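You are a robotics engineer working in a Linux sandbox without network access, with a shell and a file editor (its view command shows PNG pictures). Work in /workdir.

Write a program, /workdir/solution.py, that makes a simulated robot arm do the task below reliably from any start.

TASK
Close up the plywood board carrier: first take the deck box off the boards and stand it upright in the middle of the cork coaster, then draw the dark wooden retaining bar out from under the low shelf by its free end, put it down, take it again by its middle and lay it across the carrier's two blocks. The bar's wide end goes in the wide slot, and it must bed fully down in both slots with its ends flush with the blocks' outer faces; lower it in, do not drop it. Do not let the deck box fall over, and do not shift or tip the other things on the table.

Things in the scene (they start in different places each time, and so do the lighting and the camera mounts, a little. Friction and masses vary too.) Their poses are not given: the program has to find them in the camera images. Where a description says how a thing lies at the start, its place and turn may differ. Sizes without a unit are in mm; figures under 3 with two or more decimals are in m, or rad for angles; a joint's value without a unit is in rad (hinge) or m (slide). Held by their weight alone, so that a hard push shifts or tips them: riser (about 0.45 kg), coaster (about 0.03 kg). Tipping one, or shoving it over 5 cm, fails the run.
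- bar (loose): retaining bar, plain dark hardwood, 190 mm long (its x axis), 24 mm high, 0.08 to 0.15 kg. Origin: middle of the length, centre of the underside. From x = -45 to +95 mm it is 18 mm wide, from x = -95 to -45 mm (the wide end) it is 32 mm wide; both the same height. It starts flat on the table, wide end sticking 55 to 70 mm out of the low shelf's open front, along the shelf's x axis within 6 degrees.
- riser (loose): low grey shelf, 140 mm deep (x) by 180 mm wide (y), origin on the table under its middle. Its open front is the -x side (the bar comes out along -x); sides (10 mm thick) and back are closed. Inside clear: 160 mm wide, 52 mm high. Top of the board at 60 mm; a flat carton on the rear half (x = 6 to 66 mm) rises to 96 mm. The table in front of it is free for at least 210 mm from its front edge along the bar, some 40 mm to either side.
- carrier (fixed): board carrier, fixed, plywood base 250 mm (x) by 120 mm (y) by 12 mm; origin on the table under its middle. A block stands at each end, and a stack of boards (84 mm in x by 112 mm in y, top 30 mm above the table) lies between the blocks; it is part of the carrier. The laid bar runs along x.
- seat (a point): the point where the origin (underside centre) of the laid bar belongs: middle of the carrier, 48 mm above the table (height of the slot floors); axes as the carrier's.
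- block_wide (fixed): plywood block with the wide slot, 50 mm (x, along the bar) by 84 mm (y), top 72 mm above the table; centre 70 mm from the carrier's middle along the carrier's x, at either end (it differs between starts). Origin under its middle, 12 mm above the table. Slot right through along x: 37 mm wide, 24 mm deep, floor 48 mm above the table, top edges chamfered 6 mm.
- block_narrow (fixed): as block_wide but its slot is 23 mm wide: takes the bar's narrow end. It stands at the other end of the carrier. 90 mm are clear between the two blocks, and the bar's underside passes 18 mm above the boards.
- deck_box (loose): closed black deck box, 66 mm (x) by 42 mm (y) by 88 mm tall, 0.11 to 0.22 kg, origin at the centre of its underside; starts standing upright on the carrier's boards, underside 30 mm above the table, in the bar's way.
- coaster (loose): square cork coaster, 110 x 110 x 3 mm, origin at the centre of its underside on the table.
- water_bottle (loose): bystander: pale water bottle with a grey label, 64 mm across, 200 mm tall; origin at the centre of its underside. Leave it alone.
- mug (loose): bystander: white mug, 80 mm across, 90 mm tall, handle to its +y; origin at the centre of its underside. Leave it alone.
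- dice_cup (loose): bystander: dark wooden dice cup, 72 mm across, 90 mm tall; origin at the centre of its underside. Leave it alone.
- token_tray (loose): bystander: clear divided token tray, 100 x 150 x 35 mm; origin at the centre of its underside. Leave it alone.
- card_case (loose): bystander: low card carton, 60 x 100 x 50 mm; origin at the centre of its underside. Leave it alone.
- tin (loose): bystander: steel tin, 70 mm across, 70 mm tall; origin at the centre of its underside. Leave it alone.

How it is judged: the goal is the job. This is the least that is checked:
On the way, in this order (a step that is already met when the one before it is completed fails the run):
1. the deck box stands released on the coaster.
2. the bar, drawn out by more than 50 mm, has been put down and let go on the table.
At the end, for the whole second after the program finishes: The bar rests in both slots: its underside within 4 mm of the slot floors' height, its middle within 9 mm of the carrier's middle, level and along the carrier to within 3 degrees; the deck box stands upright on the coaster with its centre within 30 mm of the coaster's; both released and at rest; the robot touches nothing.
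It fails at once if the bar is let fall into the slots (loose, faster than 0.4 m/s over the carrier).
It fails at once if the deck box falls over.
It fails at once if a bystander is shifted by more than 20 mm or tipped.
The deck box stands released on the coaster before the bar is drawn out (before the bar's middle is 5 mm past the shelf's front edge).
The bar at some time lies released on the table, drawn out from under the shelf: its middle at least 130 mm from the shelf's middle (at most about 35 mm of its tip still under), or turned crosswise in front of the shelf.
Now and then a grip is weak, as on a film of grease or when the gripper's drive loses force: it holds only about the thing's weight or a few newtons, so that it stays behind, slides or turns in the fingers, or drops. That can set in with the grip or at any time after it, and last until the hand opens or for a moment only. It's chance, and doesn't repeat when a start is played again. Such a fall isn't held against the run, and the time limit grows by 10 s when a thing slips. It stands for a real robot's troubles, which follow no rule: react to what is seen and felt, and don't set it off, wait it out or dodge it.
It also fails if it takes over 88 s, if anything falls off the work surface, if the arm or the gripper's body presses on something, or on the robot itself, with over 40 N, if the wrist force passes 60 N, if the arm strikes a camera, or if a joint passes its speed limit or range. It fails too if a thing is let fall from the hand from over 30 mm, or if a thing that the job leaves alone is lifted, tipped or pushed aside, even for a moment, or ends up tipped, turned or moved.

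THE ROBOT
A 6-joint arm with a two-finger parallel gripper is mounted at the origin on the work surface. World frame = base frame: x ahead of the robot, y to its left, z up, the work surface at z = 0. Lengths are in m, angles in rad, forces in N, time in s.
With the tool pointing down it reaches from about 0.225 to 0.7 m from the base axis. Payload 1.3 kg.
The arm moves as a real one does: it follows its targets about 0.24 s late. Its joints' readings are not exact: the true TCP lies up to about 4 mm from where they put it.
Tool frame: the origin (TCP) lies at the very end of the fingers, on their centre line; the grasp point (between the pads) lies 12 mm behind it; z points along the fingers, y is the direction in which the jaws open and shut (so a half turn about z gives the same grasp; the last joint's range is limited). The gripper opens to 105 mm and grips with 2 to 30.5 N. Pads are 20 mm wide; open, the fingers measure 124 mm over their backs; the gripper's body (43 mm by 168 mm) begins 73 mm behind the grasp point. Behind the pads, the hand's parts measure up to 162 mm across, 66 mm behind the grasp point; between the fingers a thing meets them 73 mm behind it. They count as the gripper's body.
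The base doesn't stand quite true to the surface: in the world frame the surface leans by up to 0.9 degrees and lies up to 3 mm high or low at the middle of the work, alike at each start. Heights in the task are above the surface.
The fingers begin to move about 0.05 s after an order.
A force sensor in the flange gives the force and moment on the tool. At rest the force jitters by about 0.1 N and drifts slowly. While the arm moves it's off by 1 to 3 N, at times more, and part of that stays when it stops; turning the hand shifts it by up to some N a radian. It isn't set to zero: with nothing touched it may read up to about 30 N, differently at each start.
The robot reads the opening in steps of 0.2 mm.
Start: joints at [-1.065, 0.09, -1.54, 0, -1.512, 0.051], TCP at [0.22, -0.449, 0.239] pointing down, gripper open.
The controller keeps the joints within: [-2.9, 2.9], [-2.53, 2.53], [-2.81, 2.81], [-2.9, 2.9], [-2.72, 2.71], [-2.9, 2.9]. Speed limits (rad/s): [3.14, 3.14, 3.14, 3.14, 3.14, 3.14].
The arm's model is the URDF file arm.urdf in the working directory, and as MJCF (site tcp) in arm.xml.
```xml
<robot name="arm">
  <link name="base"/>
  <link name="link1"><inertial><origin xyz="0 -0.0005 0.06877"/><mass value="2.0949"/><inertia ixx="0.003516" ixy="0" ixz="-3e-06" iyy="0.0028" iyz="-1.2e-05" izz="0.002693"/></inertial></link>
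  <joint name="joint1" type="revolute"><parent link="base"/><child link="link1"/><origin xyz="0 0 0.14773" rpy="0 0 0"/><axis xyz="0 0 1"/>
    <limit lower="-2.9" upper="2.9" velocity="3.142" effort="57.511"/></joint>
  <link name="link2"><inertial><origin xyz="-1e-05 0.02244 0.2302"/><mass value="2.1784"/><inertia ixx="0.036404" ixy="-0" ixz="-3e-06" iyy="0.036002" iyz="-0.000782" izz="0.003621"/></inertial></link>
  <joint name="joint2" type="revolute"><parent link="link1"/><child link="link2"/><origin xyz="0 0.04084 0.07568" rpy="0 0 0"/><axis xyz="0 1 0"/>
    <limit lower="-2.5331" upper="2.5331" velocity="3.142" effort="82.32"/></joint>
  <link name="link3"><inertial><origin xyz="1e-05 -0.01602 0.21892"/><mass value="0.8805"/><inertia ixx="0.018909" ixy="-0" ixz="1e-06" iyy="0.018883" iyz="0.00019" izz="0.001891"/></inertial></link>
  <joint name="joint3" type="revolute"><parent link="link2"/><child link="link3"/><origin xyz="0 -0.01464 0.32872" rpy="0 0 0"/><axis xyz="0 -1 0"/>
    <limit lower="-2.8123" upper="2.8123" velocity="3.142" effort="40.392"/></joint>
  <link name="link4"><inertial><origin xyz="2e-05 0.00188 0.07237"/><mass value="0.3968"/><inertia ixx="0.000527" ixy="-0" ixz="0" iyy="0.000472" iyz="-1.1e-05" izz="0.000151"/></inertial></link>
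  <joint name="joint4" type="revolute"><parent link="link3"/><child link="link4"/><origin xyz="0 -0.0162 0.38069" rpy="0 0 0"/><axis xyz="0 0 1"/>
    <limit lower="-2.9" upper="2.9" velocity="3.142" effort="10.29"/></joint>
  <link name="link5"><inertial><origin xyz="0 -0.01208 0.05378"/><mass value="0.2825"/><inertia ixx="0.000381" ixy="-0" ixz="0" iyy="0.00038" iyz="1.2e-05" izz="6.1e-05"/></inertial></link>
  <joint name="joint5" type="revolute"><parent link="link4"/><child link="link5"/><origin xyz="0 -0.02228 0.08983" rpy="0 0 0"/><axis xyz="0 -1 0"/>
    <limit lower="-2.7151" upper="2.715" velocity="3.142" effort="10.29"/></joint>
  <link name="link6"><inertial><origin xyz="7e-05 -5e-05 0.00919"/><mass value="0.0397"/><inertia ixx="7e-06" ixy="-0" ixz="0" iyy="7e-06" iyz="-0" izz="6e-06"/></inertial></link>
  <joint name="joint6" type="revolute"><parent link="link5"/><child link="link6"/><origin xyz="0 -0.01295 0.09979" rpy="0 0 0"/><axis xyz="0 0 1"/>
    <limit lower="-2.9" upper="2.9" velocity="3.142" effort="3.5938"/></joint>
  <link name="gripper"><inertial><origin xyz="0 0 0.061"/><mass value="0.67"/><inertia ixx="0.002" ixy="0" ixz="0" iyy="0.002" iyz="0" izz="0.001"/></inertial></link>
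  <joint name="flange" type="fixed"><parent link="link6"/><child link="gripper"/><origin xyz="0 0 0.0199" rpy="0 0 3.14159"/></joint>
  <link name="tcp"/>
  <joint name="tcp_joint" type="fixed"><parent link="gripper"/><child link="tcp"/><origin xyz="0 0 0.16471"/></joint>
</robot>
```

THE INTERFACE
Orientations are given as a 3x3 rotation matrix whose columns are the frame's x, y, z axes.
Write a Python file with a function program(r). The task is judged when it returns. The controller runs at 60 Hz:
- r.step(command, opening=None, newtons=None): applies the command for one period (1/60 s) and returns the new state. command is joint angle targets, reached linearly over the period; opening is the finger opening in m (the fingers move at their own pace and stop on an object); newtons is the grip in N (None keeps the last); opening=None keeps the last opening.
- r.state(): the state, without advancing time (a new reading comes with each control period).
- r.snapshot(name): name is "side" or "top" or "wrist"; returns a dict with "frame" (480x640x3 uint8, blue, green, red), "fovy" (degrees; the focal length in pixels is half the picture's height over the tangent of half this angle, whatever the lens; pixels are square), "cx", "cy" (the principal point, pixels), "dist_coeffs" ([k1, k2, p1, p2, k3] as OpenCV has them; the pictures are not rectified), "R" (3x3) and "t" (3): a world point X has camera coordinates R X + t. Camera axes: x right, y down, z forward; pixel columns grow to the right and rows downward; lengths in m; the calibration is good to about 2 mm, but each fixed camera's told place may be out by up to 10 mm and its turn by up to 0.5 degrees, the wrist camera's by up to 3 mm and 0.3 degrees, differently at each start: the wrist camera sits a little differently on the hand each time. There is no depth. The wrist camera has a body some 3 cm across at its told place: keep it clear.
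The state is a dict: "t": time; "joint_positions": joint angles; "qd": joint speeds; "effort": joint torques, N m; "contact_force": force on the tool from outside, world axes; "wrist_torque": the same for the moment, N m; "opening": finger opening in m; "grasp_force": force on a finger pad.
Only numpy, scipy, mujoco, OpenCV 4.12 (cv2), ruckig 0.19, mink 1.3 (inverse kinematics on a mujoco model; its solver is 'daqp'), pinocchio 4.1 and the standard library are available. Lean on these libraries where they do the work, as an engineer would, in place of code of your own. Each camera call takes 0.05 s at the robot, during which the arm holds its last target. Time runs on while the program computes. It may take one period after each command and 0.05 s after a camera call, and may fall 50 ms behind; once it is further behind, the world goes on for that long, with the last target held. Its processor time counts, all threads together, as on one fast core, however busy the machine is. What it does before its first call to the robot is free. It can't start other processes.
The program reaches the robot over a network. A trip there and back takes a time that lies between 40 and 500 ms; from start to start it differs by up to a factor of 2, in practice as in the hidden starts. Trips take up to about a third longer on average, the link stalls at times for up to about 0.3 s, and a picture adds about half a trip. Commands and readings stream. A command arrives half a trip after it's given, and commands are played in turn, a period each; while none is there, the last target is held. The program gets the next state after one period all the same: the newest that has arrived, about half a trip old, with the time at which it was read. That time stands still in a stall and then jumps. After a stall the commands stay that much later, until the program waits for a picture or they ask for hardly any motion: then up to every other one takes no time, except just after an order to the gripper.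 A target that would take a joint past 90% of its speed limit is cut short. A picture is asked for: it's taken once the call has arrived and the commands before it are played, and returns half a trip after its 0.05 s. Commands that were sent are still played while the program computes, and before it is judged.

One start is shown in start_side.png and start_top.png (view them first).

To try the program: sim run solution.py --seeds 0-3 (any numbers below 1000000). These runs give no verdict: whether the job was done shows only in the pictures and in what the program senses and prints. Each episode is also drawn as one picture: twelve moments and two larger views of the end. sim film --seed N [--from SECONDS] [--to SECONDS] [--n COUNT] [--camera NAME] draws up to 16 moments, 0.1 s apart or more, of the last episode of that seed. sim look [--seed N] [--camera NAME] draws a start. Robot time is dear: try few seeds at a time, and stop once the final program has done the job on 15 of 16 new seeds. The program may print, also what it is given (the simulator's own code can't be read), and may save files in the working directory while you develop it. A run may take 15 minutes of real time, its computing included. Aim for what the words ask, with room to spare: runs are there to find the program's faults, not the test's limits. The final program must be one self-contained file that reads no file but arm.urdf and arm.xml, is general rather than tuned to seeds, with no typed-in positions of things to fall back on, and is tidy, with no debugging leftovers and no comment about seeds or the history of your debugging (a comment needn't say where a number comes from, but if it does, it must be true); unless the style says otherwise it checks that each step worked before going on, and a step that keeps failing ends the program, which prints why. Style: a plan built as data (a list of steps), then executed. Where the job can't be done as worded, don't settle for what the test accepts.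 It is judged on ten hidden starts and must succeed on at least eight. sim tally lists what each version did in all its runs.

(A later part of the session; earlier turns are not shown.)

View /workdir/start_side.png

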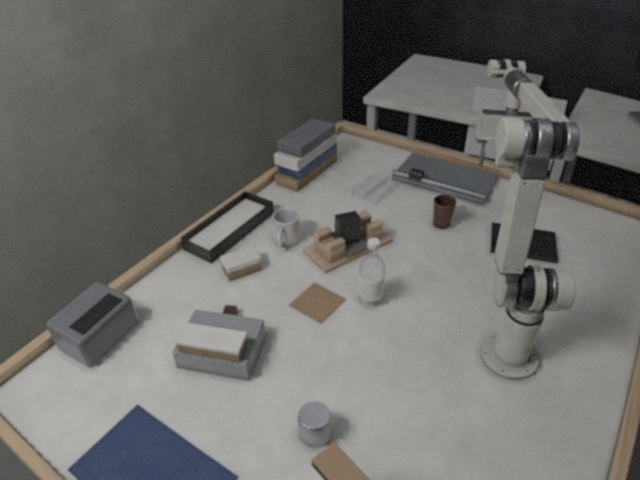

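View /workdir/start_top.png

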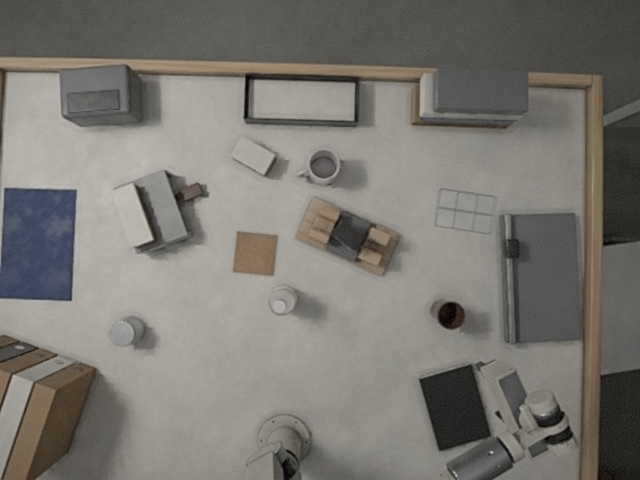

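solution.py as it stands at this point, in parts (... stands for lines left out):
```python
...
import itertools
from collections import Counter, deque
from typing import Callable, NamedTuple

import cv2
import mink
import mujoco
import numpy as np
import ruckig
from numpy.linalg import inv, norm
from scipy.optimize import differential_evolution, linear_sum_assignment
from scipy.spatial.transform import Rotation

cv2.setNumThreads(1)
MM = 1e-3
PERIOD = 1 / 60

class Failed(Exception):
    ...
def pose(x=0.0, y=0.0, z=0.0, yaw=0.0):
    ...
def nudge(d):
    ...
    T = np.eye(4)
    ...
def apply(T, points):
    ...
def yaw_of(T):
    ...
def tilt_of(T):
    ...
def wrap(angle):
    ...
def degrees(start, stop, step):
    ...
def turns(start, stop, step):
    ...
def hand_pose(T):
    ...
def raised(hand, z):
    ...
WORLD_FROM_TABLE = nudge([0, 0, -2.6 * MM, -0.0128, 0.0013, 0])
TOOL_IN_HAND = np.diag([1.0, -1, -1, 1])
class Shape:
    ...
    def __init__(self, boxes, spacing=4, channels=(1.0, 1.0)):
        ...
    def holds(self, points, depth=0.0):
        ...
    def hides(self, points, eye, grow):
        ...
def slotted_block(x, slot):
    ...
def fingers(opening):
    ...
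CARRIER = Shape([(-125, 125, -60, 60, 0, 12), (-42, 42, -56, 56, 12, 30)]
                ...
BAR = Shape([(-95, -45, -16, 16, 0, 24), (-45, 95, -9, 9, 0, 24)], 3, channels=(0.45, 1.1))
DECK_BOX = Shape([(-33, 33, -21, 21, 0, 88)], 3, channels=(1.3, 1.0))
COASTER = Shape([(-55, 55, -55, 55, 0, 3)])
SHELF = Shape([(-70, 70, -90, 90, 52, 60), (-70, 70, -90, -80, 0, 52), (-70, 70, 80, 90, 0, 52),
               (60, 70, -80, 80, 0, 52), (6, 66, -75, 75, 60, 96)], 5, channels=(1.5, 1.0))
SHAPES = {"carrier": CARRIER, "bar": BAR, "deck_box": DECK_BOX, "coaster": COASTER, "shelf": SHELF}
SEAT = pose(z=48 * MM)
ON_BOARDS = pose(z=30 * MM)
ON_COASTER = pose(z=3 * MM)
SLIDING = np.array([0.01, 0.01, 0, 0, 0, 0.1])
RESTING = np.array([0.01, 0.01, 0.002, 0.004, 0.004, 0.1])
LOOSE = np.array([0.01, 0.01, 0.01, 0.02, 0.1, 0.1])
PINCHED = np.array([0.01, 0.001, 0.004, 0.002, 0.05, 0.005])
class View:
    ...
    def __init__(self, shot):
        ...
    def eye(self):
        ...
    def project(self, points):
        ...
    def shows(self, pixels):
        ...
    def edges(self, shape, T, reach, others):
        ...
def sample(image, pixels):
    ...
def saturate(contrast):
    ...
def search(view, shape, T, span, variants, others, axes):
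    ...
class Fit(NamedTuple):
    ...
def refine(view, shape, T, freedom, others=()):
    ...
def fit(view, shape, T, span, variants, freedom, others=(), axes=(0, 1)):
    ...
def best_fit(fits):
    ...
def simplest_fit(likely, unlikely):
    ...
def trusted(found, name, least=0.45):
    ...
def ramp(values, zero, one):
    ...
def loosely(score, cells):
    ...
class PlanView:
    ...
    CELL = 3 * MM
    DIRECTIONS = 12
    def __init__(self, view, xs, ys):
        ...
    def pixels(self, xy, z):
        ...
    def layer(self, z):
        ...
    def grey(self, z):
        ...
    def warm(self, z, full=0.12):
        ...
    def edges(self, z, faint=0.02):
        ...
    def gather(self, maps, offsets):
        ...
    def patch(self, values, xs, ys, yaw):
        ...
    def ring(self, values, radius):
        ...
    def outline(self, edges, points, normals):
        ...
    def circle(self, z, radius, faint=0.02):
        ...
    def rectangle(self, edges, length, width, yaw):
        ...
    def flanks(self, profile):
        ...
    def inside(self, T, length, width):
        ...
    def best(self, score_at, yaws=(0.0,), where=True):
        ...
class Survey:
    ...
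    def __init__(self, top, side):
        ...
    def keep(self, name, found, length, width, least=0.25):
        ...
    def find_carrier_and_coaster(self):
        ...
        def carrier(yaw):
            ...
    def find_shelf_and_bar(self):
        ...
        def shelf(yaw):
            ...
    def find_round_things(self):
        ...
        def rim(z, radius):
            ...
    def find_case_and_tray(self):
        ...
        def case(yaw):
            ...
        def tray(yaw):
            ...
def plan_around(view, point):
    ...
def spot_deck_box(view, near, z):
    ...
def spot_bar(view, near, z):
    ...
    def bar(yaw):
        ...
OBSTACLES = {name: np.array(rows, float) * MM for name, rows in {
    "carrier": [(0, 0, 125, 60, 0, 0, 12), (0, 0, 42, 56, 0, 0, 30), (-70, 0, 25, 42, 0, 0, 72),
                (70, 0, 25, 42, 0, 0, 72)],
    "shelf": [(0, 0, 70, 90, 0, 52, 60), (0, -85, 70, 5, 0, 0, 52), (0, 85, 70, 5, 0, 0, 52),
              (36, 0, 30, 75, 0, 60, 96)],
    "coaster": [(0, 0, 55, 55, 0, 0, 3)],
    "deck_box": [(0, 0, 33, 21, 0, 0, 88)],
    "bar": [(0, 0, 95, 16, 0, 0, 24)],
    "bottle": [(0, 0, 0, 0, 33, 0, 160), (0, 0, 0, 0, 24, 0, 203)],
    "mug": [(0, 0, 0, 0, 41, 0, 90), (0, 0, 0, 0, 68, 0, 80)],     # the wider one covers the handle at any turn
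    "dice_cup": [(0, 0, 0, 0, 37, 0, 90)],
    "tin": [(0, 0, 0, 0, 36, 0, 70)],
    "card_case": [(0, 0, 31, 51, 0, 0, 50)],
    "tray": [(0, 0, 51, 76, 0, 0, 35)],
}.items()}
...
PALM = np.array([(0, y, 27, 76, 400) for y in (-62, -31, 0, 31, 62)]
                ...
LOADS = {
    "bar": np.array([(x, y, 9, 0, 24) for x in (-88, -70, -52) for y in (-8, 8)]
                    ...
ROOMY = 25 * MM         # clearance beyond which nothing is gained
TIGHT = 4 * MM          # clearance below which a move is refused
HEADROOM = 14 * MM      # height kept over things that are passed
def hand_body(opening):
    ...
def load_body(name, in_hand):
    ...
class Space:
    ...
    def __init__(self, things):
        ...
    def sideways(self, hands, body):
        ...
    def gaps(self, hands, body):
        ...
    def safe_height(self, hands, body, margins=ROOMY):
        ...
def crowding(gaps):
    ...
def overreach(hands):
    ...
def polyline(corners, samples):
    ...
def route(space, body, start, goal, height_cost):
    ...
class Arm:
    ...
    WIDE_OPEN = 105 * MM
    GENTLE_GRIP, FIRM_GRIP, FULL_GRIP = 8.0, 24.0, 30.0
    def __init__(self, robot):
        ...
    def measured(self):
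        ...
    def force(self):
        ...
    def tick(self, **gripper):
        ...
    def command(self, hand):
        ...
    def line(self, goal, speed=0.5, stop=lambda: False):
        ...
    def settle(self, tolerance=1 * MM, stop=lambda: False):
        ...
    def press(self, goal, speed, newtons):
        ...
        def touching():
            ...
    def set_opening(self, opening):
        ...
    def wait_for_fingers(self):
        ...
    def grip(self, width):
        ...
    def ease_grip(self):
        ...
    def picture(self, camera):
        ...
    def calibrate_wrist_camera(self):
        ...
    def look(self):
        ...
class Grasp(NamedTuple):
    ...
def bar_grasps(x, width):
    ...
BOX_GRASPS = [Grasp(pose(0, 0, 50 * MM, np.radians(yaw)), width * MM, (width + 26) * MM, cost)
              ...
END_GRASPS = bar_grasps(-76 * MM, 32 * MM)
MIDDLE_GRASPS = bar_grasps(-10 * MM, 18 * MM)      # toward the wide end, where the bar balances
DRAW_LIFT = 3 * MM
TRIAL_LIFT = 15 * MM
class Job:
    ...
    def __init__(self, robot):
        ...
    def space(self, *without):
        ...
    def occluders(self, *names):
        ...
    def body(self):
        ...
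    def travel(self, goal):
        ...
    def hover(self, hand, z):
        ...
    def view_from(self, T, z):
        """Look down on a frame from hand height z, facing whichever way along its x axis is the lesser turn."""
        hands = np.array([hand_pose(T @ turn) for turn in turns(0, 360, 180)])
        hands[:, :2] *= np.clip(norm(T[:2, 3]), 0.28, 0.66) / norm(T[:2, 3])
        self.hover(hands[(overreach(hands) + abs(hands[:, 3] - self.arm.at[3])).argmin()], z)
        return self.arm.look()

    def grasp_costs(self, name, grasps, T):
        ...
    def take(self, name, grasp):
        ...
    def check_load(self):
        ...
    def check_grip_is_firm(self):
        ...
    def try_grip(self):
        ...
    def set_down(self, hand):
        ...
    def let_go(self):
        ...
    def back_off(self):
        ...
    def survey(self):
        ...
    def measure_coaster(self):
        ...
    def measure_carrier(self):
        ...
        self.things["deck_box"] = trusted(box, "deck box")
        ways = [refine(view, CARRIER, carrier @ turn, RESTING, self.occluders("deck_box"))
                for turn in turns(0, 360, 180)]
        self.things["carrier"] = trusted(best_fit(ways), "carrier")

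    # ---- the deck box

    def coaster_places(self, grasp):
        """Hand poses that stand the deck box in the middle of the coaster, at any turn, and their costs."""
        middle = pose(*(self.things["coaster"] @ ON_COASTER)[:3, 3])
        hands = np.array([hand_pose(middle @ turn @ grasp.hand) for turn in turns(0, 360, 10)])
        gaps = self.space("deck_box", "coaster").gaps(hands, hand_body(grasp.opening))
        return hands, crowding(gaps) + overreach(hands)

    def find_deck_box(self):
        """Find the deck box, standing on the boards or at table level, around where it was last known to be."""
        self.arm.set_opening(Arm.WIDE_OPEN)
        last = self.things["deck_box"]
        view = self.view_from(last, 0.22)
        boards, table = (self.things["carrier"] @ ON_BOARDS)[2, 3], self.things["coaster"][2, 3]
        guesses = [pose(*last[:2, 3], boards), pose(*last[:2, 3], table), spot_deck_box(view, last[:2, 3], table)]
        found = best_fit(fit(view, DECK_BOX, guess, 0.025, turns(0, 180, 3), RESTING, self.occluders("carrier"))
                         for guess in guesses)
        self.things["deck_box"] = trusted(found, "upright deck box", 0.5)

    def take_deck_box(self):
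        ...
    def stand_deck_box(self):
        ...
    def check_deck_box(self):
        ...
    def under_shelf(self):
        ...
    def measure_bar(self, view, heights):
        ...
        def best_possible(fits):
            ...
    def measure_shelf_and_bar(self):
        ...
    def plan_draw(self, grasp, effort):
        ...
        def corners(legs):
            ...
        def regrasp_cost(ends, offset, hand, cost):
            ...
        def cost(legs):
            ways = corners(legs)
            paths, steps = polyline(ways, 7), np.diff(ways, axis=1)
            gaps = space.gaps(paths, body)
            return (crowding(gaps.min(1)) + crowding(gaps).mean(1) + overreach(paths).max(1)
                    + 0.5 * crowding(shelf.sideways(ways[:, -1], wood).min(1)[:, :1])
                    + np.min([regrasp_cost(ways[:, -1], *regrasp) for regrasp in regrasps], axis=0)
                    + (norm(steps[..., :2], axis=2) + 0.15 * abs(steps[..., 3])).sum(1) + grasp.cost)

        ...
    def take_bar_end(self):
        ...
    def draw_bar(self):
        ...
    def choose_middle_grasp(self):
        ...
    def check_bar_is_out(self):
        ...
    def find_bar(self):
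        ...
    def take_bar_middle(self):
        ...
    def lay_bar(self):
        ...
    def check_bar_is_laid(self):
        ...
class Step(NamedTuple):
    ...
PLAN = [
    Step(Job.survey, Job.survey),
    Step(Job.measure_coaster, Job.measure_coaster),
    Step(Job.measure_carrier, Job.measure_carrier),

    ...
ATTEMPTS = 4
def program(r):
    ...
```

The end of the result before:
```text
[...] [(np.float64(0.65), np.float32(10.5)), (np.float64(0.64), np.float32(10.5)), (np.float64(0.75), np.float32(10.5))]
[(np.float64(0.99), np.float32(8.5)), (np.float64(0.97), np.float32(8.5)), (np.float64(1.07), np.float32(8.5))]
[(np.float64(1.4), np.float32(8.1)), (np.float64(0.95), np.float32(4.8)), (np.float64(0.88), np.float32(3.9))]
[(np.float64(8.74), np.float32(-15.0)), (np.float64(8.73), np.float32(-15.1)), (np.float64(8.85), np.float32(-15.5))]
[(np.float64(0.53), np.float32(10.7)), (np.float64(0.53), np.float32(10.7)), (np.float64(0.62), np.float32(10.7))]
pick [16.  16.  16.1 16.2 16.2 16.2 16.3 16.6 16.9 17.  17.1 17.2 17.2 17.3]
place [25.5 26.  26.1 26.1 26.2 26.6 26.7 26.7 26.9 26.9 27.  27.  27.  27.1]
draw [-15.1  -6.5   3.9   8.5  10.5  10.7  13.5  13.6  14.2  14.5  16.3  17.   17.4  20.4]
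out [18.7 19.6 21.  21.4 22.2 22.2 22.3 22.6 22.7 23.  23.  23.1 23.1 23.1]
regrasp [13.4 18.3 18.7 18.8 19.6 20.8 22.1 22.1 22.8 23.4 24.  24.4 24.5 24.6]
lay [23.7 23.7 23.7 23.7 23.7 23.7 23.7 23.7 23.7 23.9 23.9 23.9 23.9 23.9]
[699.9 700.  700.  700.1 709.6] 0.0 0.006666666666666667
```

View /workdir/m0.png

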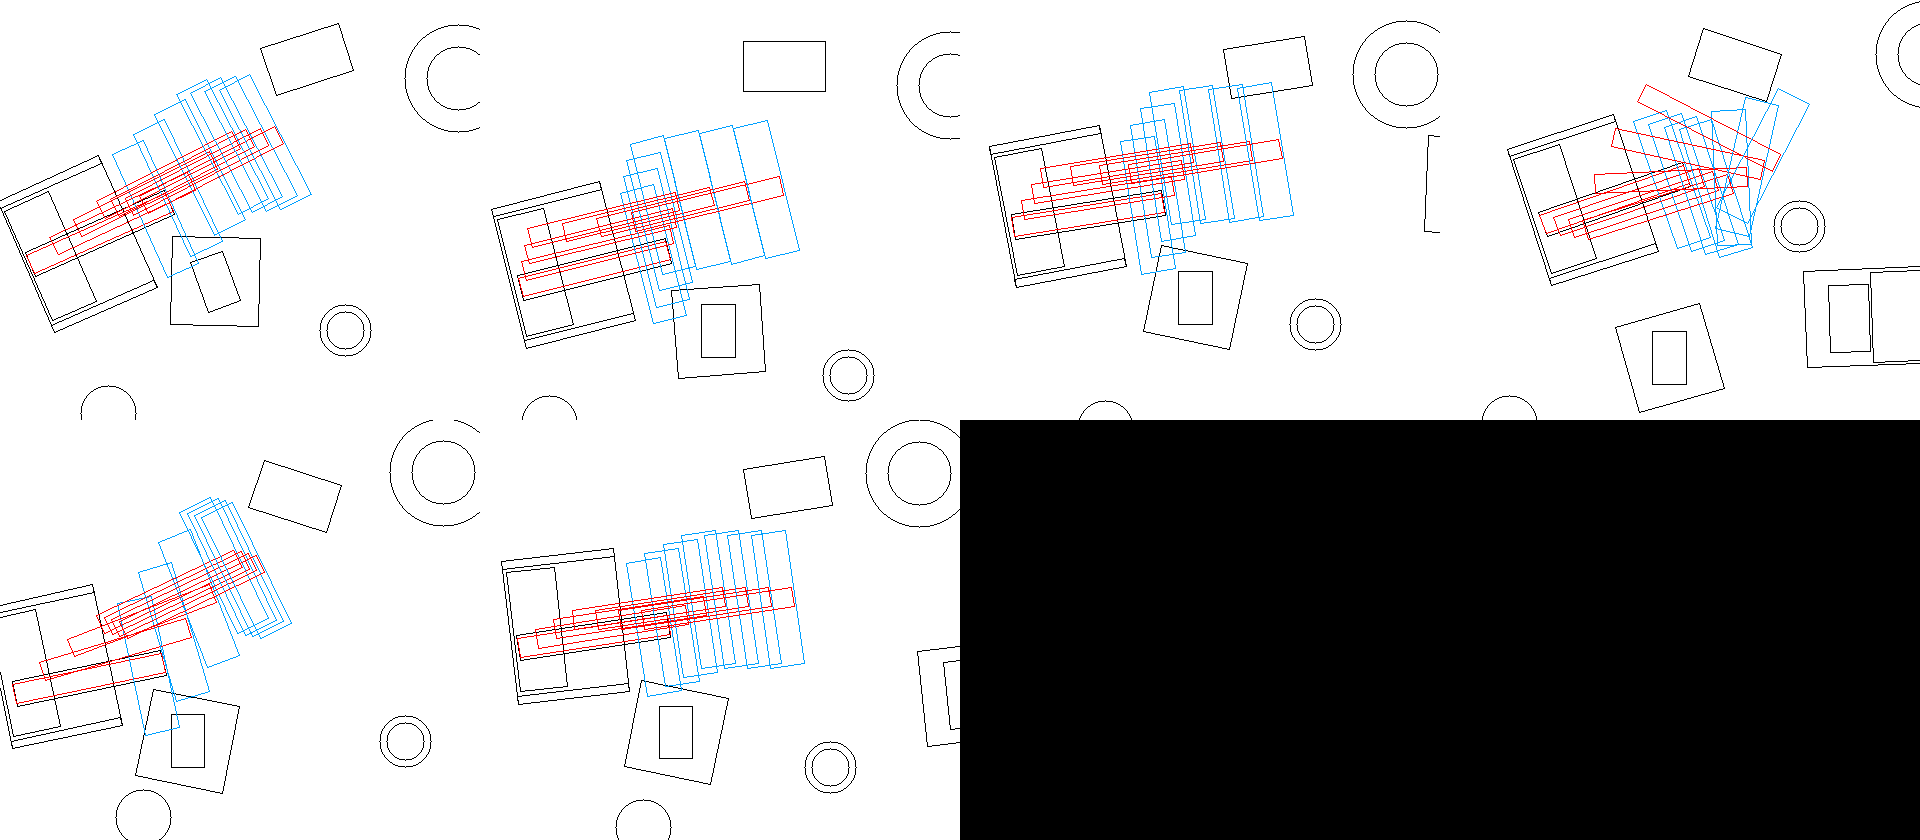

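```bash
cd /workdir; python - <<'E'
s=open('solution.py').read()
def rep(a,b):
    global s
    assert s.count(a)==1,(a,s.count(a)); s=s.replace(a,b)
a=s.index("    def coaster_places");b=s.index("    def find_deck_box")
s=s[:a]+'''    def coaster_places(self, grasp):
        """Hand poses that stand the deck box in the middle of the coaster, at any turn, and their costs:
        the hand needs room there, and the box must leave it room at the bar's end afterwards."""
        boxes = [pose(*(self.things["coaster"] @ ON_COASTER)[:3, 3]) @ turn for turn in turns(0, 360, 10)]
        hands = np.array([hand_pose(box @ grasp.hand) for box in boxes])
        now = self.space("deck_box", "coaster").gaps(hands, hand_body(grasp.opening))
        at_bar = hand_pose(self.things["bar"] @ END_GRASPS[0].hand)
        later = np.array([Space({"deck_box": box}).gaps(at_bar, PALM) for box in boxes])
        return hands, crowding(now) + crowding(later) / 2 + overreach(hands)

'''+s[b:]
rep("polyline(ways, 7)","polyline(ways, 10)")
rep("from numpy.linalg import inv, norm\nfrom scipy.optimize","from numpy.linalg import inv, norm\nfrom scipy.optimize")
rep('''        hands[:, :2] *= np.clip''','''        hands[:, :2] *= np.clip''')
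open('solution.py','w').write(s)
E
python dev/t13.py | tail -n 7; awk 'length>120' solution.py; sed -n '/^class Arm/,$p' solution.py
```

```text
pick [16.  16.  16.1 16.2 16.2 16.2 16.3 16.6 16.9 17.  17.1 17.2 17.2 17.3]
place [25.5 26.  26.1 26.1 26.2 26.6 26.7 26.9 26.9 27.  27.  27.  27.1 27.4]
draw [ 1.2  5.2  8.  10.5 12.1 13.2 13.5 13.6 13.9 17.9 20.2 21.8 22.  22.5]
out [19.1 20.2 21.7 22.  22.2 22.2 22.4 22.5 22.7 22.7 22.7 23.  23.1 23.1]
regrasp [14.5 18.4 18.4 18.9 19.  19.6 22.  22.4 22.9 23.4 23.8 23.9 24.2 24.6]
lay [23.7 23.7 23.7 23.7 23.7 23.7 23.7 23.7 23.7 23.9 23.9 23.9 23.9 23.9]
[699.9 699.9 700.  700.2 709.6] 0.0 0.006666666666666667
        result = differential_evolution(cost, bounds, x0=straight, popsize=10 * effort, maxiter=60, tol=0.02, rng=effort,
class Arm:
    """Straight hand moves, the gripper, the force sensor and the cameras."""
    WIDE_OPEN = 105 * MM
    GENTLE_GRIP, FIRM_GRIP, FULL_GRIP = 8.0, 24.0, 30.0

    def __init__(self, robot):
        model = mujoco.MjModel.from_xml_path("arm.xml")
        self.ik, self.fk = mink.Configuration(model), mink.Configuration(model)
        self.task = mink.FrameTask("tcp", "site", position_cost=1.0, orientation_cost=0.3)
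        self.limits = [mink.ConfigurationLimit(model)]
        self.robot, self.state = robot, robot.state()
        self.joints = np.array(self.state["joint_positions"])
        self.ik.update(self.joints)
        self.at = hand_pose(self.measured())
        self.opening = self.WIDE_OPEN
        self.held_width, self.firm, self.went_slack = None, False, False
        self.forces = deque([self.state["contact_force"]], maxlen=4)
        self.told_mount = self.true_mount = None

    def measured(self):
        self.fk.update(np.array(self.state["joint_positions"]))
        return inv(WORLD_FROM_TABLE) @ self.fk.get_transform_frame_to_world("tcp", "site").as_matrix() @ TOOL_IN_HAND

    def force(self):
        return np.mean(self.forces, axis=0)

    def tick(self, **gripper):
        self.state = self.robot.step(self.joints, **gripper)
        self.forces.append(self.state["contact_force"])
        if self.held_width and self.state["opening"] < self.held_width - 5 * MM:
            self.held_width, self.firm = None, False
            raise Failed("it slipped out of the fingers")
        if self.firm and self.state["grasp_force"] < self.FIRM_GRIP / 2:
            self.firm, self.went_slack = False, True
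            self.tick(newtons=self.FULL_GRIP)

    def command(self, hand):
        """Send one hand pose, spread over more periods if a joint would otherwise come near its speed limit."""
        self.task.set_target(mink.SE3.from_matrix(WORLD_FROM_TABLE @ pose(*hand) @ TOOL_IN_HAND))
        for _ in range(2):
            self.ik.integrate_inplace(mink.solve_ik(self.ik, [self.task], 1.0, "daqp", 1e-6, limits=self.limits), 1.0)
        self.at = np.array(hand)
        periods = int(abs(self.ik.q - self.joints).max() / (2.6 * PERIOD)) + 1
        for self.joints in np.linspace(self.joints, self.ik.q, periods + 1)[1:]:
            self.tick()

    def line(self, goal, speed=0.5, stop=lambda: False):
        """Move the target straight to the goal. Returns False if `stop` cut the move short."""
        start, step = self.at, goal - self.at
        length = max(norm(step[:3]), abs(step[3]) * speed / min(1.9, 7 * speed))
        if length < 0.05 * MM:
            return True
        request, profile = ruckig.InputParameter(1), ruckig.Trajectory(1)
        request.target_position = [length]
        request.max_velocity, request.max_acceleration, request.max_jerk = [speed], [1.5], [9.0]
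        ruckig.Ruckig(1).calculate(request, profile)
        for t in np.arange(PERIOD, profile.duration + PERIOD, PERIOD):
            self.command(start + step * profile.at_time(min(t, profile.duration))[0][0] / length)
            if stop():
                return False
        return True

    def settle(self, tolerance=1 * MM, stop=lambda: False):
        """Wait until the arm has caught up with its target. Returns False if `stop` came first."""
        for _ in range(90):
            miss = inv(pose(*self.at)) @ self.measured()
            if norm(miss[:3, 3]) + 0.1 * abs(yaw_of(miss)) < tolerance:
                break
            self.tick()
            if stop():
                return False
        return True

    def press(self, goal, speed, newtons):
        """Move to the goal unless something pushes back by `newtons`; then stay there. Returns whether it did."""
        free, ahead = self.force(), (goal - self.at)[:3] / max(norm((goal - self.at)[:3]), 1e-9)

        def touching():
            return (free - self.force()) @ ahead > newtons

        if self.line(goal, speed, touching) and self.settle(stop=touching):
            return False
        here = self.measured()
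        self.command(np.r_[here[:3, 3], self.at[3] + wrap(yaw_of(here) - self.at[3])])
        return True

    def set_opening(self, opening):
        """Order the fingers to an opening, without waiting for them."""
        self.opening, self.held_width, self.firm = opening, None, False
        self.tick(opening=opening)

    def wait_for_fingers(self):
        for _ in range(120):
            if abs(self.state["opening"] - self.opening) < 2 * MM:
                return
            self.tick()
        raise Failed("the fingers do not reach their opening")

    def grip(self, width):
        """Close on a thing of the given width. From then on every period checks that it is still between the
        fingers, and if the pad force sags, notes that in `went_slack` and squeezes harder."""
        self.tick(opening=0.0, newtons=self.FIRM_GRIP)
        recent = deque(maxlen=8)
        for _ in range(150):
            self.tick()
            recent.append(self.state["opening"])
            closed = recent[-1] < self.opening - 4 * MM and len(recent) == recent.maxlen and np.ptp(recent) < 0.3 * MM
            if closed and (self.state["grasp_force"] > 0.5 or recent[-1] < 2 * MM):
                break
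        self.opening = self.state["opening"]
        if abs(self.opening - width) > 3 * MM:
            raise Failed(f"the fingers closed to {self.opening / MM:.0f} mm instead of {width / MM:.0f} mm")
        self.held_width, self.firm, self.went_slack = width, True, False

    def ease_grip(self):
        self.firm = False
        self.tick(newtons=self.GENTLE_GRIP)

    def picture(self, camera):
        view = View(self.robot.snapshot(camera))
        self.state = self.robot.state()
        return view

    def calibrate_wrist_camera(self):
        """Find how the camera really sits on the hand, from where it sees the fingers. The arm must be at rest."""
        view = self.picture("wrist")
        self.told_mount = view.from_table = view.from_table @ self.measured()
        found = fit(view, fingers(self.state["opening"]), np.eye(4), 4 * MM, [pose(z=z * MM) for z in (-2, 0, 2)],
                    np.array([3 * MM] * 3 + [0] * 3))
        self.true_mount = self.told_mount @ trusted(found, "gripper", 0.35)

    def look(self):
        self.settle()
        view = self.picture("wrist")
        view.hand = inv(view.from_table) @ self.told_mount
        view.from_table = self.true_mount @ inv(view.hand)
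        view.occluders = [(fingers(self.state["opening"]), view.hand)]
        return view


# ------------------------------------------------------------------------------------------------ the steps

class Grasp(NamedTuple):
    hand: np.ndarray    # the hand's frame in the thing's frame
    width: float        # of the thing between the pads
    opening: float      # of the fingers before they close
    cost: float         # 0 for the preferred grasp


def bar_grasps(x, width):
    """Across the bar at x, preferably with the camera over the wide end."""
    return [Grasp(pose(x, 0, 7 * MM, yaw), width, width + 22 * MM, cost) for yaw, cost in ((np.pi, 0), (0, 0.1))]


BOX_GRASPS = [Grasp(pose(0, 0, 50 * MM, np.radians(yaw)), width * MM, (width + 26) * MM, cost)
              for yaw, width, cost in ((0, 42, 0), (180, 42, 0), (90, 66, 0.3), (270, 66, 0.3))]
END_GRASPS = bar_grasps(-76 * MM, 32 * MM)
MIDDLE_GRASPS = bar_grasps(-10 * MM, 18 * MM)      # toward the wide end, where the bar balances
DRAW_LIFT = 3 * MM
TRIAL_LIFT = 15 * MM


class Job:
    """What is known about the table, and the steps. A step raises Failed when its check does not hold."""

    def __init__(self, robot):
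        self.arm = Arm(robot)
        self.things = {}
        self.load = self.in_hand = self.grasp = self.draw_path = None
        self.extra_height = 0.0

    # ---- helpers

    def space(self, *without):
        return Space({name: T for name, T in self.things.items() if name not in (self.load, *without)})

    def occluders(self, *names):
        return [(SHAPES[name], self.things[name]) for name in names]

    def body(self):
        hand = hand_body(self.arm.opening)
        return np.vstack([hand, load_body(self.load, self.in_hand)]) if self.load else hand

    def travel(self, goal):
        """Go to the goal over or around everything; a load is kept as low as it can be."""
        for corner in route(self.space(), self.body(), self.arm.at, goal, 3.0 if self.load else 1.0):
            self.arm.line(corner, 0.4 if self.load else 0.5)

    def hover(self, hand, z):
        """Go over a hand pose, at height z or as much higher as is safe."""
        self.travel(raised(hand, max(z + self.extra_height, self.space().safe_height(hand, self.body(), 10 * MM))))

    def view_from(self, T, z):
        """Look down on a frame from hand height z, facing whichever way along its x axis is the lesser turn."""
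        hands = np.array([hand_pose(T @ turn) for turn in turns(0, 360, 180)])
        hands[:, :2] *= np.clip(norm(T[:2, 3]), 0.28, 0.66) / norm(T[:2, 3])
        self.hover(hands[(overreach(hands) + abs(hands[:, 3] - self.arm.at[3])).argmin()], z)
        return self.arm.look()

    def grasp_costs(self, name, grasps, T):
        """The hand poses of the grasps on a thing at T, with their costs and clearances."""
        hands = np.array([hand_pose(T @ grasp.hand) for grasp in grasps])
        gaps = np.array([self.space(name).gaps(hand, hand_body(grasp.opening)) for hand, grasp in zip(hands, grasps)])
        return hands, crowding(gaps) + overreach(hands) + [grasp.cost for grasp in grasps], gaps.min(1)

    def take(self, name, grasp):
        hands, _, gaps = self.grasp_costs(name, [grasp], self.things[name])
        if gaps[0] < TIGHT:
            raise Failed(f"there is no room for the hand at the {name}")
        self.grasp = grasp
        self.arm.set_opening(grasp.opening)
        if norm((hands[0] - self.arm.at)[[0, 1, 3]] * (1, 1, 0.1)) > 8 * MM:
            self.hover(hands[0], hands[0][2] + 0.06)
        self.arm.line(raised(hands[0], self.things[name][2, 3] + SHAPES[name].high[:, 2].max() + 8 * MM), 0.3)
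        self.arm.wait_for_fingers()
        self.arm.settle(4 * MM)
        if self.arm.press(hands[0], 0.08, 8.0):
            raise Failed(f"the fingers met something on the way down to the {name}")
        self.arm.grip(grasp.width)
        self.load, self.in_hand = name, inv(pose(*hands[0])) @ self.things[name]

    def check_load(self):
        """Measure how the load sits in the fingers now. Returns the picture, and how far the load has moved."""
        view, before = self.arm.look(), self.in_hand
        shape, expected = SHAPES[self.load], view.hand @ before
        slide = 0 if abs(before[0, 0]) > 0.7 else 1     # the load's axis that lies along the pads
        swings = [nudge(np.r_[0, 0, 0, angle * np.eye(3)[1 - slide]]) for angle in degrees(-12, 13, 4)]
        freedom = PINCHED[[1, 0, 2, 4, 3, 5]] if slide else PINCHED
        no_end_in_view = self.load == "bar" and before[0, 0] > 0
        found = simplest_fit(refine(view, shape, expected, freedom * (0, 1, 0, 1, 0, 1) if no_end_in_view else freedom),
                             fit(view, shape, expected, 0.03, swings, freedom, axes=(slide, 2)))
        self.in_hand = inv(view.hand) @ trusted(found, self.load, 0.35)
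        return view, norm(apply(self.in_hand, shape.points) - apply(before, shape.points), axis=1).max()

    def check_grip_is_firm(self):
        if self.arm.went_slack:
            raise Failed("the grip went slack")

    def try_grip(self):
        """Lift the load a little, and see that it has come along before it is carried anywhere."""
        self.arm.line(raised(self.arm.at, self.arm.at[2] + TRIAL_LIFT), 0.06)
        _, moved = self.check_load()
        self.check_grip_is_firm()
        if moved > 9 * MM:
            raise Failed(f"the {self.load} has moved {moved / MM:.0f} mm in the fingers")

    def set_down(self, hand):
        """Lower the load until it is felt to rest, which it should at the given hand pose, and let go.
        The grip is eased for the last stretch, so that the load can bed down and cannot be pressed hard."""
        self.arm.line(raised(hand, self.arm.at[2]), 0.1)
        self.arm.ease_grip()
        near = raised(hand, min(hand[2] + 4 * MM, self.arm.at[2]))
        if not self.arm.press(near, 0.07, 5.0):
            self.arm.press(raised(hand, max(hand[2] - 8 * MM, 1 * MM)), 0.01, 3.0)
        self.let_go()

    def let_go(self):
        if self.load:
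            self.things[self.load] = pose(*hand_pose(self.arm.measured() @ self.in_hand))
        self.load = None
        self.arm.set_opening(self.grasp.opening)
        self.arm.wait_for_fingers()

    def back_off(self):
        """After a failure: lower whatever is still held onto what is under it, and take the hand up.
        The next pictures are taken from a different height, in case the viewpoint was to blame."""
        self.extra_height = (self.extra_height + 0.015) % 0.04
        if self.load and self.arm.held_width:
            self.arm.settle()
            self.arm.ease_grip()
            self.arm.press(raised(self.arm.at, max(self.arm.at[2] - 0.05, 2 * MM)), 0.02, 3.0)
        if self.grasp:
            self.let_go()
        self.arm.line(raised(self.arm.at, max(self.arm.at[2], 0.16)), 0.3)

    # ---- mapping

    def survey(self):
        self.arm.calibrate_wrist_camera()
        self.things = Survey(self.arm.picture("top"), self.arm.picture("side")).poses

    def measure_coaster(self):
        """Measure the coaster, and move the whole map by the error that this shows in it."""
        rough = self.things["coaster"]
        view = self.view_from(pose(*rough[:2, 3], yaw=np.pi / 2), 0.22)
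        exact = trusted(fit(view, COASTER, rough, 0.028, turns(-4, 5, 2), RESTING), "coaster")
        self.things = {name: pose(*(exact - rough)[:2, 3]) @ T for name, T in self.things.items()}
        self.things["coaster"] = exact

    def measure_carrier(self):
        """Measure the carrier, tell its wide block from the narrow one, and find the deck box on the boards."""
        rough = self.things["carrier"]
        view = self.view_from(rough, 0.21)
        carrier = best_fit(fit(view, CARRIER, rough @ turn, 0.018, turns(-6, 7, 2), RESTING)
                           for turn in turns(0, 360, 180)).pose
        box = fit(view, DECK_BOX, carrier @ ON_BOARDS, 0.027, turns(0, 180, 3), SLIDING, [(CARRIER, carrier)])
        self.things["deck_box"] = trusted(box, "deck box")
        ways = [refine(view, CARRIER, carrier @ turn, RESTING, self.occluders("deck_box"))
                for turn in turns(0, 360, 180)]
        self.things["carrier"] = trusted(best_fit(ways), "carrier")

    # ---- the deck box

    def coaster_places(self, grasp):
        """Hand poses that stand the deck box in the middle of the coaster, at any turn, and their costs:
        the hand needs room there, and the box must leave it room at the bar's end afterwards."""
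        boxes = [pose(*(self.things["coaster"] @ ON_COASTER)[:3, 3]) @ turn for turn in turns(0, 360, 10)]
        hands = np.array([hand_pose(box @ grasp.hand) for box in boxes])
        now = self.space("deck_box", "coaster").gaps(hands, hand_body(grasp.opening))
        at_bar = hand_pose(self.things["bar"] @ END_GRASPS[0].hand)
        later = np.array([Space({"deck_box": box}).gaps(at_bar, PALM) for box in boxes])
        return hands, crowding(now) + crowding(later) / 2 + overreach(hands)

    def find_deck_box(self):
        """Find the deck box, standing on the boards or at table level, around where it was last known to be."""
        self.arm.set_opening(Arm.WIDE_OPEN)
        last = self.things["deck_box"]
        view = self.view_from(last, 0.22)
        boards, table = (self.things["carrier"] @ ON_BOARDS)[2, 3], self.things["coaster"][2, 3]
        guesses = [pose(*last[:2, 3], boards), pose(*last[:2, 3], table), spot_deck_box(view, last[:2, 3], table)]
        found = best_fit(fit(view, DECK_BOX, guess, 0.025, turns(0, 180, 3), RESTING, self.occluders("carrier"))
                         for guess in guesses)
        self.things["deck_box"] = trusted(found, "upright deck box", 0.5)

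    def take_deck_box(self):
        hands, costs, _ = self.grasp_costs("deck_box", BOX_GRASPS, self.things["deck_box"])
        for k, (hand, grasp) in enumerate(zip(hands, BOX_GRASPS)):
            places, place_costs = self.coaster_places(grasp)
            costs[k] += (place_costs + 0.05 * abs(places[:, 3] - hand[3])).min() + 0.08 * abs(hand[3] - self.arm.at[3])
        hand, grasp = hands[costs.argmin()], BOX_GRASPS[costs.argmin()]
        self.arm.set_opening(grasp.opening)
        self.hover(hand, hand[2] + 0.075)
        found = fit(self.arm.look(), DECK_BOX, self.things["deck_box"], 6 * MM, turns(-4, 5, 2), SLIDING,
                    self.occluders("carrier"))
        self.things["deck_box"] = trusted(found, "deck box", 0.35)
        self.take("deck_box", grasp)

    def stand_deck_box(self):
        places, costs = self.coaster_places(self.grasp)
        place = places[(costs + 0.05 * abs(places[:, 3] - self.arm.at[3])).argmin()]
        if self.space("coaster").gaps(place, hand_body(self.grasp.opening)).min() < TIGHT:
            raise Failed("there is no room for the hand at the coaster")
        self.travel(raised(place, place[2] + 0.03))
        self.arm.settle(4 * MM)
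        self.set_down(place)

    def check_deck_box(self):
        self.arm.line(raised(self.arm.at, 0.14), 0.3)
        standing = self.things["coaster"] @ ON_COASTER
        guess = pose(*self.things["deck_box"][:2, 3], standing[2, 3], yaw_of(self.things["deck_box"]))
        self.things["deck_box"] = trusted(fit(self.arm.look(), DECK_BOX, guess, 0.02, turns(-9, 10, 3), RESTING),
                                          "deck box")
        miss = norm((self.things["deck_box"] - standing)[:2, 3])
        if miss > 12 * MM:
            raise Failed(f"the deck box stands {miss / MM:.0f} mm from the coaster's middle")

    # ---- the bar

    def under_shelf(self):
        """How far the bar still reaches in under the shelf's board (negative when it is clear of it)."""
        shelf = Space({"shelf": self.things["shelf"]})
        return -shelf.sideways(hand_pose(self.things["bar"]), LOADS["bar"]).min()

    def measure_bar(self, view, heights):
        """Fit the bar where it is expected, and wherever dark wood shows at the heights it may lie at."""
        last, others = self.things["bar"], self.occluders("shelf", "deck_box", "carrier")
        guesses = [pose(*last[:2, 3], heights[0], yaw_of(last))] + [spot_bar(view, last[:2, 3], z) for z in heights]
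        swings = [pose(-0.07) @ turn @ pose(0.07) for turn in turns(-8, 9, 2)]
        level = [fit(view, BAR, guess, 0.012, swings, SLIDING, others) for guess in guesses]
        leaning = [refine(view, BAR, found.pose, LOOSE, others) for found in level] if len(heights) > 1 else []

        def best_possible(fits):
            return best_fit([Fit(last, 0.0)] + [found for found in fits if not CARRIER.holds(
                apply(inv(self.things["carrier"]) @ found.pose, BAR.points), 4 * MM).any()])

        self.things["bar"] = trusted(simplest_fit(best_possible(level), best_possible(leaning)), "bar")

    def measure_shelf_and_bar(self):
        rough = self.things["shelf"]
        self.arm.set_opening(Arm.WIDE_OPEN)
        self.hover(self.grasp_costs("bar", END_GRASPS, self.things["bar"])[0][0], 0.17)
        view = self.arm.look()
        self.things["shelf"] = trusted(fit(view, SHELF, rough, 0.015, turns(-6, 7, 1), RESTING,
                                           self.occluders("deck_box")), "shelf")
        self.measure_bar(view, [self.things["shelf"][2, 3]])

    def plan_draw(self, grasp, effort):
        """Two straight legs that bring the bar wholly out to a place where the hand can take its middle.
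        Returns (cost, least clearance, corners)."""
        bar, space, shelf = self.things["bar"], self.space("bar"), Space({"shelf": self.things["shelf"]})
        start = hand_pose(bar @ grasp.hand)
        wood = load_body("bar", inv(grasp.hand) @ pose(z=-5 * MM))
        body = np.vstack([hand_body(grasp.opening), wood])
        regrasps = [(hand_pose(inv(grasp.hand) @ g.hand), hand_body(g.opening), cost) for g, cost in
                    zip(MIDDLE_GRASPS, self.grasp_costs("bar", MIDDLE_GRASPS, self.things["carrier"] @ SEAT)[1])]

        def corners(legs):
            out, aside, turn = np.cumsum(legs.T.reshape(-1, 2, 3), axis=1).transpose(2, 0, 1)
            moves = np.dstack([np.dstack([-out, aside]) @ bar[:2, :2].T, 0 * out, turn])
            return start + np.concatenate([0 * moves[:, :1], moves], axis=1)

        def regrasp_cost(ends, offset, hand, cost):
            ahead = np.c_[np.cos(ends[:, 3]), np.sin(ends[:, 3])]
            hands = np.c_[ends[:, :2] + offset[0] * ahead, ends[:, 2], wrap(ends[:, 3] + offset[3])]
            return crowding(space.gaps(hands, hand)) + overreach(hands) + cost

        def cost(legs):
            ways = corners(legs)
            paths, steps = polyline(ways, 10), np.diff(ways, axis=1)
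            gaps = space.gaps(paths, body)
            return (crowding(gaps.min(1)) + crowding(gaps).mean(1) + overreach(paths).max(1)
                    + 0.5 * crowding(shelf.sideways(ways[:, -1], wood).min(1)[:, :1])
                    + np.min([regrasp_cost(ways[:, -1], *regrasp) for regrasp in regrasps], axis=0)
                    + (norm(steps[..., :2], axis=2) + 0.15 * abs(steps[..., 3])).sum(1) + grasp.cost)

        straight = np.array([(self.under_shelf() + 20 * MM) / 2, 0, 0] * 2).clip([0.03, 0, 0] * 2, 0.1)
        bounds = [(0.025, 0.12), (-0.12, 0.12), (-0.8, 0.8), (-0.04, 0.16), (-0.18, 0.18), (-1.0, 1.0)]
        result = differential_evolution(cost, bounds, x0=straight, popsize=10 * effort, maxiter=60, tol=0.02, rng=effort,
                                        polish=False, vectorized=True, updating="deferred")
        way = corners(result.x)[0]
        return result.fun, space.gaps(polyline(way, 20), body).min(), way

    def take_bar_end(self):
        plans = []
        for grasp, effort in ((END_GRASPS[0], 1), (END_GRASPS[0], 3), (END_GRASPS[1], 2)):
            plans.append((*self.plan_draw(grasp, effort), grasp))
            if plans[-1][1] > ROOMY / 2 and overreach(plans[-1][2][1:]).max() < 1:
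                break
        _, clearance, self.draw_path, grasp = min(plans, key=lambda plan: plan[0])
        if clearance < TIGHT:
            raise Failed("there is no clear way to draw the bar out")
        self.take("bar", grasp)

    def draw_bar(self):
        z = self.arm.at[2]
        for corner in self.draw_path:
            self.check_grip_is_firm()
            if self.arm.press(raised(corner, z + DRAW_LIFT), 0.13, 8.0):
                raise Failed("the bar caught on something")
        self.set_down(raised(self.arm.at, z))

    def choose_middle_grasp(self):
        hands, costs, _ = self.grasp_costs("bar", MIDDLE_GRASPS, self.things["bar"])
        costs += self.grasp_costs("bar", MIDDLE_GRASPS, self.things["carrier"] @ SEAT)[1]
        return hands[costs.argmin()], MIDDLE_GRASPS[costs.argmin()]

    def check_bar_is_out(self):
        self.hover(self.choose_middle_grasp()[0], 0.13)
        self.measure_bar(self.arm.look(), [self.things["shelf"][2, 3]])
        if self.under_shelf() > -3 * MM:
            raise Failed("the bar is still under the shelf")

    def find_bar(self):
        self.arm.set_opening(Arm.WIDE_OPEN)
        view = self.view_from(self.things["bar"], 0.24)
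        self.measure_bar(view, self.things["carrier"][2, 3] + np.array([0, 12, 30, 48, 72]) * MM)

    def take_bar_middle(self):
        self.take("bar", self.choose_middle_grasp()[1])

    def lay_bar(self):
        """Over the slots, see the bar and the carrier in one picture; line them up, and lower the bar in."""
        self.travel(hand_pose(self.things["carrier"] @ SEAT @ pose(z=0.04) @ self.grasp.hand))
        view, _ = self.check_load()
        self.things["carrier"] = trusted(fit(view, CARRIER, self.things["carrier"], 6 * MM, turns(-1, 2, 1), RESTING,
                                             [(BAR, view.hand @ self.in_hand)]), "carrier", 0.3)
        self.set_down(hand_pose(self.things["carrier"] @ SEAT @ inv(pose(*hand_pose(self.in_hand)))))

    def check_bar_is_laid(self):
        """The bar's height is known from where it was felt to rest; its place along the slots from a picture."""
        proud = (self.things["bar"] - self.things["carrier"] @ SEAT)[2, 3]
        self.arm.line(raised(self.arm.at, 0.1), 0.2)
        self.arm.set_opening(Arm.WIDE_OPEN)
        self.arm.line(raised(self.arm.at, 0.17), 0.3)
        view = self.arm.look()
        carrier = trusted(fit(view, CARRIER, self.things["carrier"], 6 * MM, turns(0, 1, 1), RESTING,
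                              self.occluders("bar")), "carrier", 0.35)
        self.things["carrier"] = carrier
        seated = fit(view, BAR, carrier @ SEAT, 0.012, turns(-1, 2, 1), SLIDING, self.occluders("carrier"))
        self.things["bar"] = trusted(seated, "seated bar")
        along, across = (inv(carrier) @ seated.pose)[:2, 3]
        report = f"the bar lies {along / MM:+.1f} mm along, {across / MM:+.1f} across, {proud / MM:+.1f} over its seat"
        if max(abs(along), abs(across)) > 4 * MM or proud > 7 * MM:
            raise Failed(report)
        print(report)


# ------------------------------------------------------------------------------------------------ the plan

class Step(NamedTuple):
    action: Callable
    retry_from: Callable            # the step to go back to when this one fails
    only_on_retry: bool = False


PLAN = [
    Step(Job.survey, Job.survey),
    Step(Job.measure_coaster, Job.measure_coaster),
    Step(Job.measure_carrier, Job.measure_carrier),

    Step(Job.find_deck_box, Job.find_deck_box, only_on_retry=True),
    Step(Job.take_deck_box, Job.find_deck_box),
    Step(Job.try_grip, Job.find_deck_box),
    Step(Job.stand_deck_box, Job.find_deck_box),
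    Step(Job.check_deck_box, Job.find_deck_box),

    Step(Job.measure_shelf_and_bar, Job.measure_shelf_and_bar),
    Step(Job.take_bar_end, Job.measure_shelf_and_bar),
    Step(Job.draw_bar, Job.measure_shelf_and_bar),
    Step(Job.check_bar_is_out, Job.measure_shelf_and_bar),

    Step(Job.find_bar, Job.find_bar, only_on_retry=True),
    Step(Job.take_bar_middle, Job.find_bar),
    Step(Job.try_grip, Job.find_bar),
    Step(Job.lay_bar, Job.find_bar),
    Step(Job.check_bar_is_laid, Job.find_bar),
]
ATTEMPTS = 4


def program(r):
    job, failures, index, retrying = Job(r), Counter(), 0, False
    while index < len(PLAN):
        step = PLAN[index]
        name = step.action.__name__.replace("_", " ")
        try:
            if retrying:
                job.back_off()
            if retrying or not step.only_on_retry:
                step.action(job)
                print(f"{job.arm.state['t']:5.1f} s  {name}: done")
            index, retrying = index + 1, False
        except Failed as reason:
            print(f"{job.arm.state['t']:5.1f} s  {name}: {reason}")
            failures[index] += 1
            if failures[index] == ATTEMPTS:
                print(f"giving up: '{name}' failed {ATTEMPTS} times")
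                return
            index, retrying = [s.action for s in PLAN].index(step.retry_from), True
```

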